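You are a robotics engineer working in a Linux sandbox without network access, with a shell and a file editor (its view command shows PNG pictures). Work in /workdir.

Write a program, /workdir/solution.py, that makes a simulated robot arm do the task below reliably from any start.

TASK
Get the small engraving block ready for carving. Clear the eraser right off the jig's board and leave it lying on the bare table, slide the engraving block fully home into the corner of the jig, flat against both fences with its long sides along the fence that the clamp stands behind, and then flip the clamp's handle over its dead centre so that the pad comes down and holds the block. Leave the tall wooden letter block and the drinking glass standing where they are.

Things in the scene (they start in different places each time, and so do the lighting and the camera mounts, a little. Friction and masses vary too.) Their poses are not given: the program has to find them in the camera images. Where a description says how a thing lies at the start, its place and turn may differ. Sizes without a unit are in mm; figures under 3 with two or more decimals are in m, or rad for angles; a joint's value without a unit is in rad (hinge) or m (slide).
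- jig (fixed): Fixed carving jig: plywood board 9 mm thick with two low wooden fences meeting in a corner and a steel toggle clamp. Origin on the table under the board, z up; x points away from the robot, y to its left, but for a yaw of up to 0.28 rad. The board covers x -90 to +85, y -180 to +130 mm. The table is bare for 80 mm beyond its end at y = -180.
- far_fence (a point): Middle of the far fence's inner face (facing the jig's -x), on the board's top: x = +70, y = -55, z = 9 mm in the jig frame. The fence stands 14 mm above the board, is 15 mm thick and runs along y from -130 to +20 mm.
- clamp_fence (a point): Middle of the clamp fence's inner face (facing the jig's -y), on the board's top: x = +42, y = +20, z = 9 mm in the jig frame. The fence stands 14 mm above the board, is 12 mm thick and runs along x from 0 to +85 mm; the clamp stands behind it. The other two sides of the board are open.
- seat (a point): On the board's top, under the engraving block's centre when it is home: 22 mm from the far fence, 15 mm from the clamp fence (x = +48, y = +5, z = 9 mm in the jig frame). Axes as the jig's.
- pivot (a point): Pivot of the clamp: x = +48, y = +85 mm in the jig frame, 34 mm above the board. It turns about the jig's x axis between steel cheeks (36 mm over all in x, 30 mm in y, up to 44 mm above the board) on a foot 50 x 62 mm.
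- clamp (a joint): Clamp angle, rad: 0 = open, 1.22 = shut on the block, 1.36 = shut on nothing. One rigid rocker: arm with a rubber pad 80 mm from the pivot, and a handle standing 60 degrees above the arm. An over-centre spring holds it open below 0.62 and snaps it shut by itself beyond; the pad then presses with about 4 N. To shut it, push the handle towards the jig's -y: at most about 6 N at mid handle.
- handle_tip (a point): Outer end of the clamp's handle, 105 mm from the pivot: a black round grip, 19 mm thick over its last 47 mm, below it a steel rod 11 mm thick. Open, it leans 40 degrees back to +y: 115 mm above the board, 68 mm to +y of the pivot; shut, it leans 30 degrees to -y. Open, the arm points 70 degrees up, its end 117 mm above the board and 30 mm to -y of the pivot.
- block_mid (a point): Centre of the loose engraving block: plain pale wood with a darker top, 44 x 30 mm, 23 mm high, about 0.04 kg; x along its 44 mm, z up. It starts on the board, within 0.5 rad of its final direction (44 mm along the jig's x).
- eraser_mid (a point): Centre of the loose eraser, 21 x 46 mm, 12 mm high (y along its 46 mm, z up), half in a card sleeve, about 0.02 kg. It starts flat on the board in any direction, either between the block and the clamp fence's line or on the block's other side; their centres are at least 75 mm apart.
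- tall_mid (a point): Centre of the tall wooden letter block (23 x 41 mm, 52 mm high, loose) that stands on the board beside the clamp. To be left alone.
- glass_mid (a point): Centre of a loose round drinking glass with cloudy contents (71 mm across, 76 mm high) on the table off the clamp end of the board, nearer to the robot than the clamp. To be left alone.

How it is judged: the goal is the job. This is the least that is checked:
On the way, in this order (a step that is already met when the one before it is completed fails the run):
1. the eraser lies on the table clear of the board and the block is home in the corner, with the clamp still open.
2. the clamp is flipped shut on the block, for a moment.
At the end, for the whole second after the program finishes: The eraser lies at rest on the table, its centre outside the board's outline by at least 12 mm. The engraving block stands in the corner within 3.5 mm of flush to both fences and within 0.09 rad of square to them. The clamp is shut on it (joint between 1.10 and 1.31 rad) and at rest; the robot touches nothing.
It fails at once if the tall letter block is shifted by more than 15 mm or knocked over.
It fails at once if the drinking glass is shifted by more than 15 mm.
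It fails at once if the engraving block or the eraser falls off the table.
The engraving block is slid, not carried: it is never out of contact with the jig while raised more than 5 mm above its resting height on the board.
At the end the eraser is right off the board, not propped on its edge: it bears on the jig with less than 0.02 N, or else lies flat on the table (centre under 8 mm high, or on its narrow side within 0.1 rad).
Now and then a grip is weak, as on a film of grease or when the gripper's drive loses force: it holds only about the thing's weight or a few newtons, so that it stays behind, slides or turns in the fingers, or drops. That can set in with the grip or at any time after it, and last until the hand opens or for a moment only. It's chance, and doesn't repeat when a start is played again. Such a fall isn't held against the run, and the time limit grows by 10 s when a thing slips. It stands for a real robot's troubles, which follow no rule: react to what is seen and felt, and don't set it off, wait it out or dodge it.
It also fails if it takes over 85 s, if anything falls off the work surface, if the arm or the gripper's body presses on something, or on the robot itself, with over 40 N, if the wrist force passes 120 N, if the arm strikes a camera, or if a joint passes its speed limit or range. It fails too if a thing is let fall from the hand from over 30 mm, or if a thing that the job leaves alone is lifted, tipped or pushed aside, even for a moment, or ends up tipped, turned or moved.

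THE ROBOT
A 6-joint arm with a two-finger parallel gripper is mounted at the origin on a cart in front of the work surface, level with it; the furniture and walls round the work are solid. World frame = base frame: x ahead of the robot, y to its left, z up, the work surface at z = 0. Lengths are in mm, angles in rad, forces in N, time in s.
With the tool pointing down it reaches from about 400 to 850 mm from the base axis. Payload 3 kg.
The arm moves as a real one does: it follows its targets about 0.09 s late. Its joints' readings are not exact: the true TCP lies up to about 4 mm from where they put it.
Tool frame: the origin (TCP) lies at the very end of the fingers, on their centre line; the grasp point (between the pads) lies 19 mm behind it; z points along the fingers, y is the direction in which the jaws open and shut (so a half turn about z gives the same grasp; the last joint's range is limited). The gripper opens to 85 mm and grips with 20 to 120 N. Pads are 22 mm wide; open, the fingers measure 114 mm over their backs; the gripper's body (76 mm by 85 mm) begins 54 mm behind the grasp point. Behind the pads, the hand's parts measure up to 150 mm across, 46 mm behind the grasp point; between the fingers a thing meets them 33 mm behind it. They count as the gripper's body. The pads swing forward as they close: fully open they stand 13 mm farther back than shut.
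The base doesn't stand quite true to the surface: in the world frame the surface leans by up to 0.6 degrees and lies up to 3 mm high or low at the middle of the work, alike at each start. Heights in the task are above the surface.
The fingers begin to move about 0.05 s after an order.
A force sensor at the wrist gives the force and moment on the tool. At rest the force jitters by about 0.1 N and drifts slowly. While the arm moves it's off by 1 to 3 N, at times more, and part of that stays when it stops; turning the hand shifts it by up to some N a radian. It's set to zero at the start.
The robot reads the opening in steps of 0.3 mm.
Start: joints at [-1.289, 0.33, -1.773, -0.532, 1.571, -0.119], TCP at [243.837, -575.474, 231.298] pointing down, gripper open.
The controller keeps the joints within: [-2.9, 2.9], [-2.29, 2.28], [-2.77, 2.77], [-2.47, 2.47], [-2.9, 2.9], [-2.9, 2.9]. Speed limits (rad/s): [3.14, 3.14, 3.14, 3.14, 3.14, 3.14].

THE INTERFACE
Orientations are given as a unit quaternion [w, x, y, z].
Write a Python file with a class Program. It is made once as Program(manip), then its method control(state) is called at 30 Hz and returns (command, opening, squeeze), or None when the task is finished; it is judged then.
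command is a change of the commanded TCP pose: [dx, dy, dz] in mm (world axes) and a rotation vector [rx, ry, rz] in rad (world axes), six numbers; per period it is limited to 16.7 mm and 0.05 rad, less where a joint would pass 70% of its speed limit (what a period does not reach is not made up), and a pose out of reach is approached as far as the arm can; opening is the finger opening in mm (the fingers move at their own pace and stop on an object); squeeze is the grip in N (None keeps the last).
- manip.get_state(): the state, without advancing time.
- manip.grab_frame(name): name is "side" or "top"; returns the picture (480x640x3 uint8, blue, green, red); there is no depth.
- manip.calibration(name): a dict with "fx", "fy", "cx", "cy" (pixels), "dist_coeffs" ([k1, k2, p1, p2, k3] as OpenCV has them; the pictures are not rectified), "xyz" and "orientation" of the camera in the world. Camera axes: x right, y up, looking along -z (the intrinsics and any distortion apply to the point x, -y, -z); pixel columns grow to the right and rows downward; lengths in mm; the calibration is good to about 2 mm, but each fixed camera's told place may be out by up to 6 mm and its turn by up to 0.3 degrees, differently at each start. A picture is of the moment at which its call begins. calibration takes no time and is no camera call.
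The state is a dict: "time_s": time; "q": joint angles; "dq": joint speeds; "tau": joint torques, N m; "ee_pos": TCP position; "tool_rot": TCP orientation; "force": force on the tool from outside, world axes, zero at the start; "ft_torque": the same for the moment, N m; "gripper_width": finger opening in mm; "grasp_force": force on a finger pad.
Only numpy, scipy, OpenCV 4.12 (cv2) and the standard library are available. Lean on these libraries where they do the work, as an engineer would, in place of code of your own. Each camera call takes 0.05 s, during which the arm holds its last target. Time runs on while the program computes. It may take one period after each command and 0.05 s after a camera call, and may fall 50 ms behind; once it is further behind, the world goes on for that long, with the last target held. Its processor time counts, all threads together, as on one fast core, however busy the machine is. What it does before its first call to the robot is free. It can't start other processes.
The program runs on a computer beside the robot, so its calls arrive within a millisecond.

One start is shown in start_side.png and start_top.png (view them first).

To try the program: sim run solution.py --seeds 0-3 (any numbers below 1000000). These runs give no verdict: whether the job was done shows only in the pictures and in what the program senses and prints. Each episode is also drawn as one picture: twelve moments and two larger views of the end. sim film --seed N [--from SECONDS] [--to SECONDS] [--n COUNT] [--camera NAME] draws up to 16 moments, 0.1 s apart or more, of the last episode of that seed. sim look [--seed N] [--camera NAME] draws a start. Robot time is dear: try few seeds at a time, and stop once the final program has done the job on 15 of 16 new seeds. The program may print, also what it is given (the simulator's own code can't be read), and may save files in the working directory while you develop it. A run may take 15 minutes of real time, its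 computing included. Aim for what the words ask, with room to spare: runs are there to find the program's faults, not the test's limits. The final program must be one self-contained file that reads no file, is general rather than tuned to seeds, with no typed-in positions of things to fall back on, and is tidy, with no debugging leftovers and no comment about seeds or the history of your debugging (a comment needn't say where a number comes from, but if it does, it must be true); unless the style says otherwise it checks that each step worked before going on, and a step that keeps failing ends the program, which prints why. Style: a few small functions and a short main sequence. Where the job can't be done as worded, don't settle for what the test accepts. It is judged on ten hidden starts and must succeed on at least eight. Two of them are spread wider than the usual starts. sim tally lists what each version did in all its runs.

View /workdir/start_side.png

View /workdir/start_top.png

```bash
cd /workdir; ls -la; sim --help; sim run --help; sim look --help; sim film --help; nproc; python3 -V; python3 -c "import matplotlib"
```

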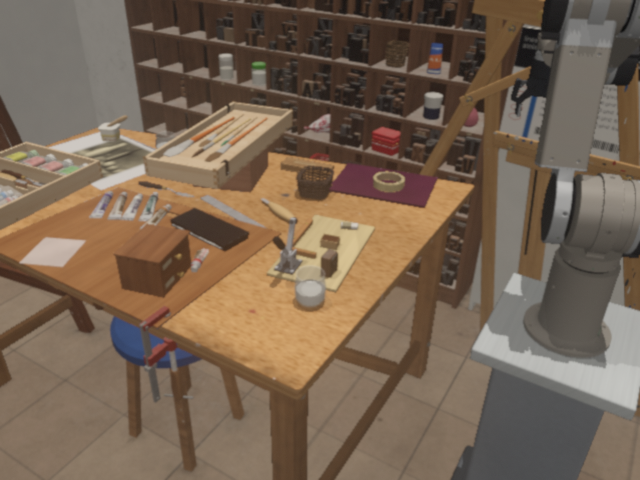

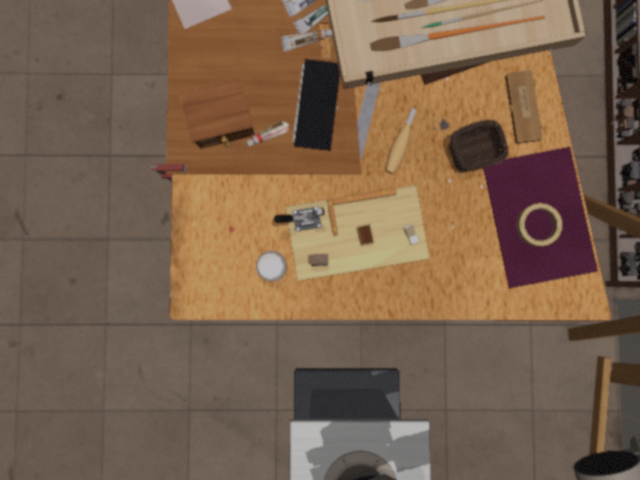

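```text
total 780
drwxr-xr-x  3 agent agent   4096 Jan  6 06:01 .
drwxr-xr-x 23 root  root    4096 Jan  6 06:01 ..
drwxr-xr-x  2 agent agent   4096 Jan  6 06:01 pics
-rw-r--r--  1 agent agent 371796 Jan  1  1970 start_side.png
-rw-r--r--  1 agent agent 410622 Jan  1  1970 start_top.png
usage: sim [-h] {run,look,film,tally} ...

positional arguments:
  {run,look,film,tally}

options:
  -h, --help            show this help message and exit
usage: sim run [-h] [--seeds SEEDS] [--film] program

positional arguments:
  program

options:
  -h, --help     show this help message and exit
  --seeds SEEDS
  --film
usage: sim look [-h] [--seed SEED] [--camera CAMERA]

options:
  -h, --help       show this help message and exit
  --seed SEED
  --camera CAMERA
usage: sim film [-h] [--seed SEED] [--from START] [--to STOP] [--n N]
                [--camera CAMERA]

options:
  -h, --help       show this help message and exit
  --seed SEED
  --from START
  --to STOP
  --n N
  --camera CAMERA
4
Python 3.13.15
Traceback (most recent call last):
  File "<string>", line 1, in <module>
    import matplotlib
ModuleNotFoundError: No module named 'matplotlib'
```

```bash
cd /workdir; sim look --seed 1; ls pics; cat > cap.py <<'E'
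import numpy as np, cv2, pickle, os, time
class Program:
    def __init__(s, m):
        s.m=m
        d={}
        for n in ('top','side'):
            d[n]=[m.grab_frame(n) for _ in range(4)]
            d[n+'_cal']=m.calibration(n)
        d['state']=m.get_state()
        os.makedirs('data',exist_ok=True)
        k=len(os.listdir('data'))
        pickle.dump(d,open(f'data/s{k}.pkl','wb'))
        print(k,d['top_cal'],d['side_cal'],d['state'])
    def control(s,st): return None
E
sim run cap.py --seeds 0-1; ls data; sim tally
python3 -c "
import cv2,numpy as np
a=cv2.imread('start_top.png')[160:310,240:460];b=cv2.imread('start_side.png')[180:330,220:440]
cv2.imwrite('z.png',np.vstack([cv2.resize(x,None,fx=5,fy=5,interpolation=cv2.INTER_CUBIC) for x in (a,b)]))"
```

View /workdir/z.png

```text
picture: /workdir/pics/look_1.png
look_1.png
seed 0: ran (1.7 s)
  peaks (forces smoothed over 0.04 s; joint_speed as a share of its limit): {'wrist_N': 0.02, 'joint_speed': 0.0}
  printed:
    1 {'fx': 607.282275394528, 'fy': 607.282275394528, 'cx': 323.1954058535017, 'cy': 239.1620375396613, 'dist_coeffs': array([0.02431519, 0.        , 0.        , 0.        , 0.        ]), 'xyz': array([ 457.11333122,  104.56450095, 1410.08215433]), 'orientation': array([ 0.70756203,  0.02623206, -0.02834551, -0.70559506])} {'fx': 568.4584637349643, 'fy': 568.4584637349643, 'cx': 313.95483473719327, 'cy': 240.71467390868378, 'dist_coeffs': array([0.0054614, 0.       , 0.       , 0.       , 0.       ]), 'xyz': array([ -25.71840361, 1086.43144436,  751.18917119]), 'orientation': array([-0.20721785, -0.13234469,  0.48689051,  0.83814275])} {'time_s': 0.4, 'q': array([-1.2888781 ,  0.3303857 , -1.77328288, -0.53167051,  1.57079769,
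           -0.11899773]), 'dq': array([-5.46126634e-03,  1.72603100e-03,  5.54799510e-04, -5.42251437e-05,
            3.98127388e-03, -1.02568662e-03]), 'tau': array([-2.61978998e-01, -5.40792629e+01,  2.29831634e+01, -5.62306662e+00,
           -9.84750994e-03, -1.66092653e-03]), 'ee_pos': array([ 243.83881669, -575.20988539,  230.72710574]), 'tool_rot': array([-3.89419715e-04,  8.33744963e-01, -5.52149415e-01, -4.57603879e-04]), 'force': array([0.03430795, 0.06696137, 0.08456439]), 'ft_torque': array([ 3.84854550e-03, -5.42424458e-03, -7.67090101e-05]), 'grasp_force': 0.0, 'gripper_width': 85.428}
seed 1: ran (1.7 s)
  peaks (forces smoothed over 0.04 s; joint_speed as a share of its limit): {'wrist_N': 0.02, 'joint_speed': 0.0}
  printed:
    0 {'fx': 607.282275394528, 'fy': 607.282275394528, 'cx': 323.1954058535017, 'cy': 239.1620375396613, 'dist_coeffs': array([0.02431519, 0.        , 0.        , 0.        , 0.        ]), 'xyz': array([ 456.92741812,   93.86713809, 1405.6128384 ]), 'orientation': array([-0.70004785, -0.01595406,  0.02128693,  0.71360027])} {'fx': 568.4584637349643, 'fy': 568.4584637349643, 'cx': 313.95483473719327, 'cy': 240.71467390868378, 'dist_coeffs': array([0.0054614, 0.       , 0.       , 0.       , 0.       ]), 'xyz': array([  -8.33290925, 1091.45823438,  774.53201728]), 'orientation': array([-0.20272397, -0.12326859,  0.48028215,  0.84441513])} {'time_s': 0.4, 'q': array([-1.28887351,  0.33038629, -1.77328267, -0.53167222,  1.5708048 ,
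           -0.11899823]), 'dq': array([-0.00012067, -0.00276446, -0.00017778, -0.00334219,  0.00249484,
            0.00088956]), 'tau': array([-2.60850979e-01, -5.40606609e+01,  2.29972318e+01, -5.62866183e+00,
           -2.62094837e-02, -2.12418800e-03]), 'ee_pos': array([ 243.84313065, -575.20874347,  230.72724116]), 'tool_rot': array([-3.91697588e-04,  8.33746367e-01, -5.52147295e-01, -4.54797586e-04]), 'force': array([ 0.12630204,  0.02655982, -0.01374029]), 'ft_torque': array([-0.00484373, -0.00104305, -0.00239342]), 'grasp_force': 0.0, 'gripper_width': 85.428}
2 run
s0.pkl
s1.pkl
version 1, cap.py: 2 runs, on seeds 0-1; peak wrist force 0 N, highest fall 0 mm, largest shift of a thing to be left alone 0 mm
The program as it stands hasn't run.
```

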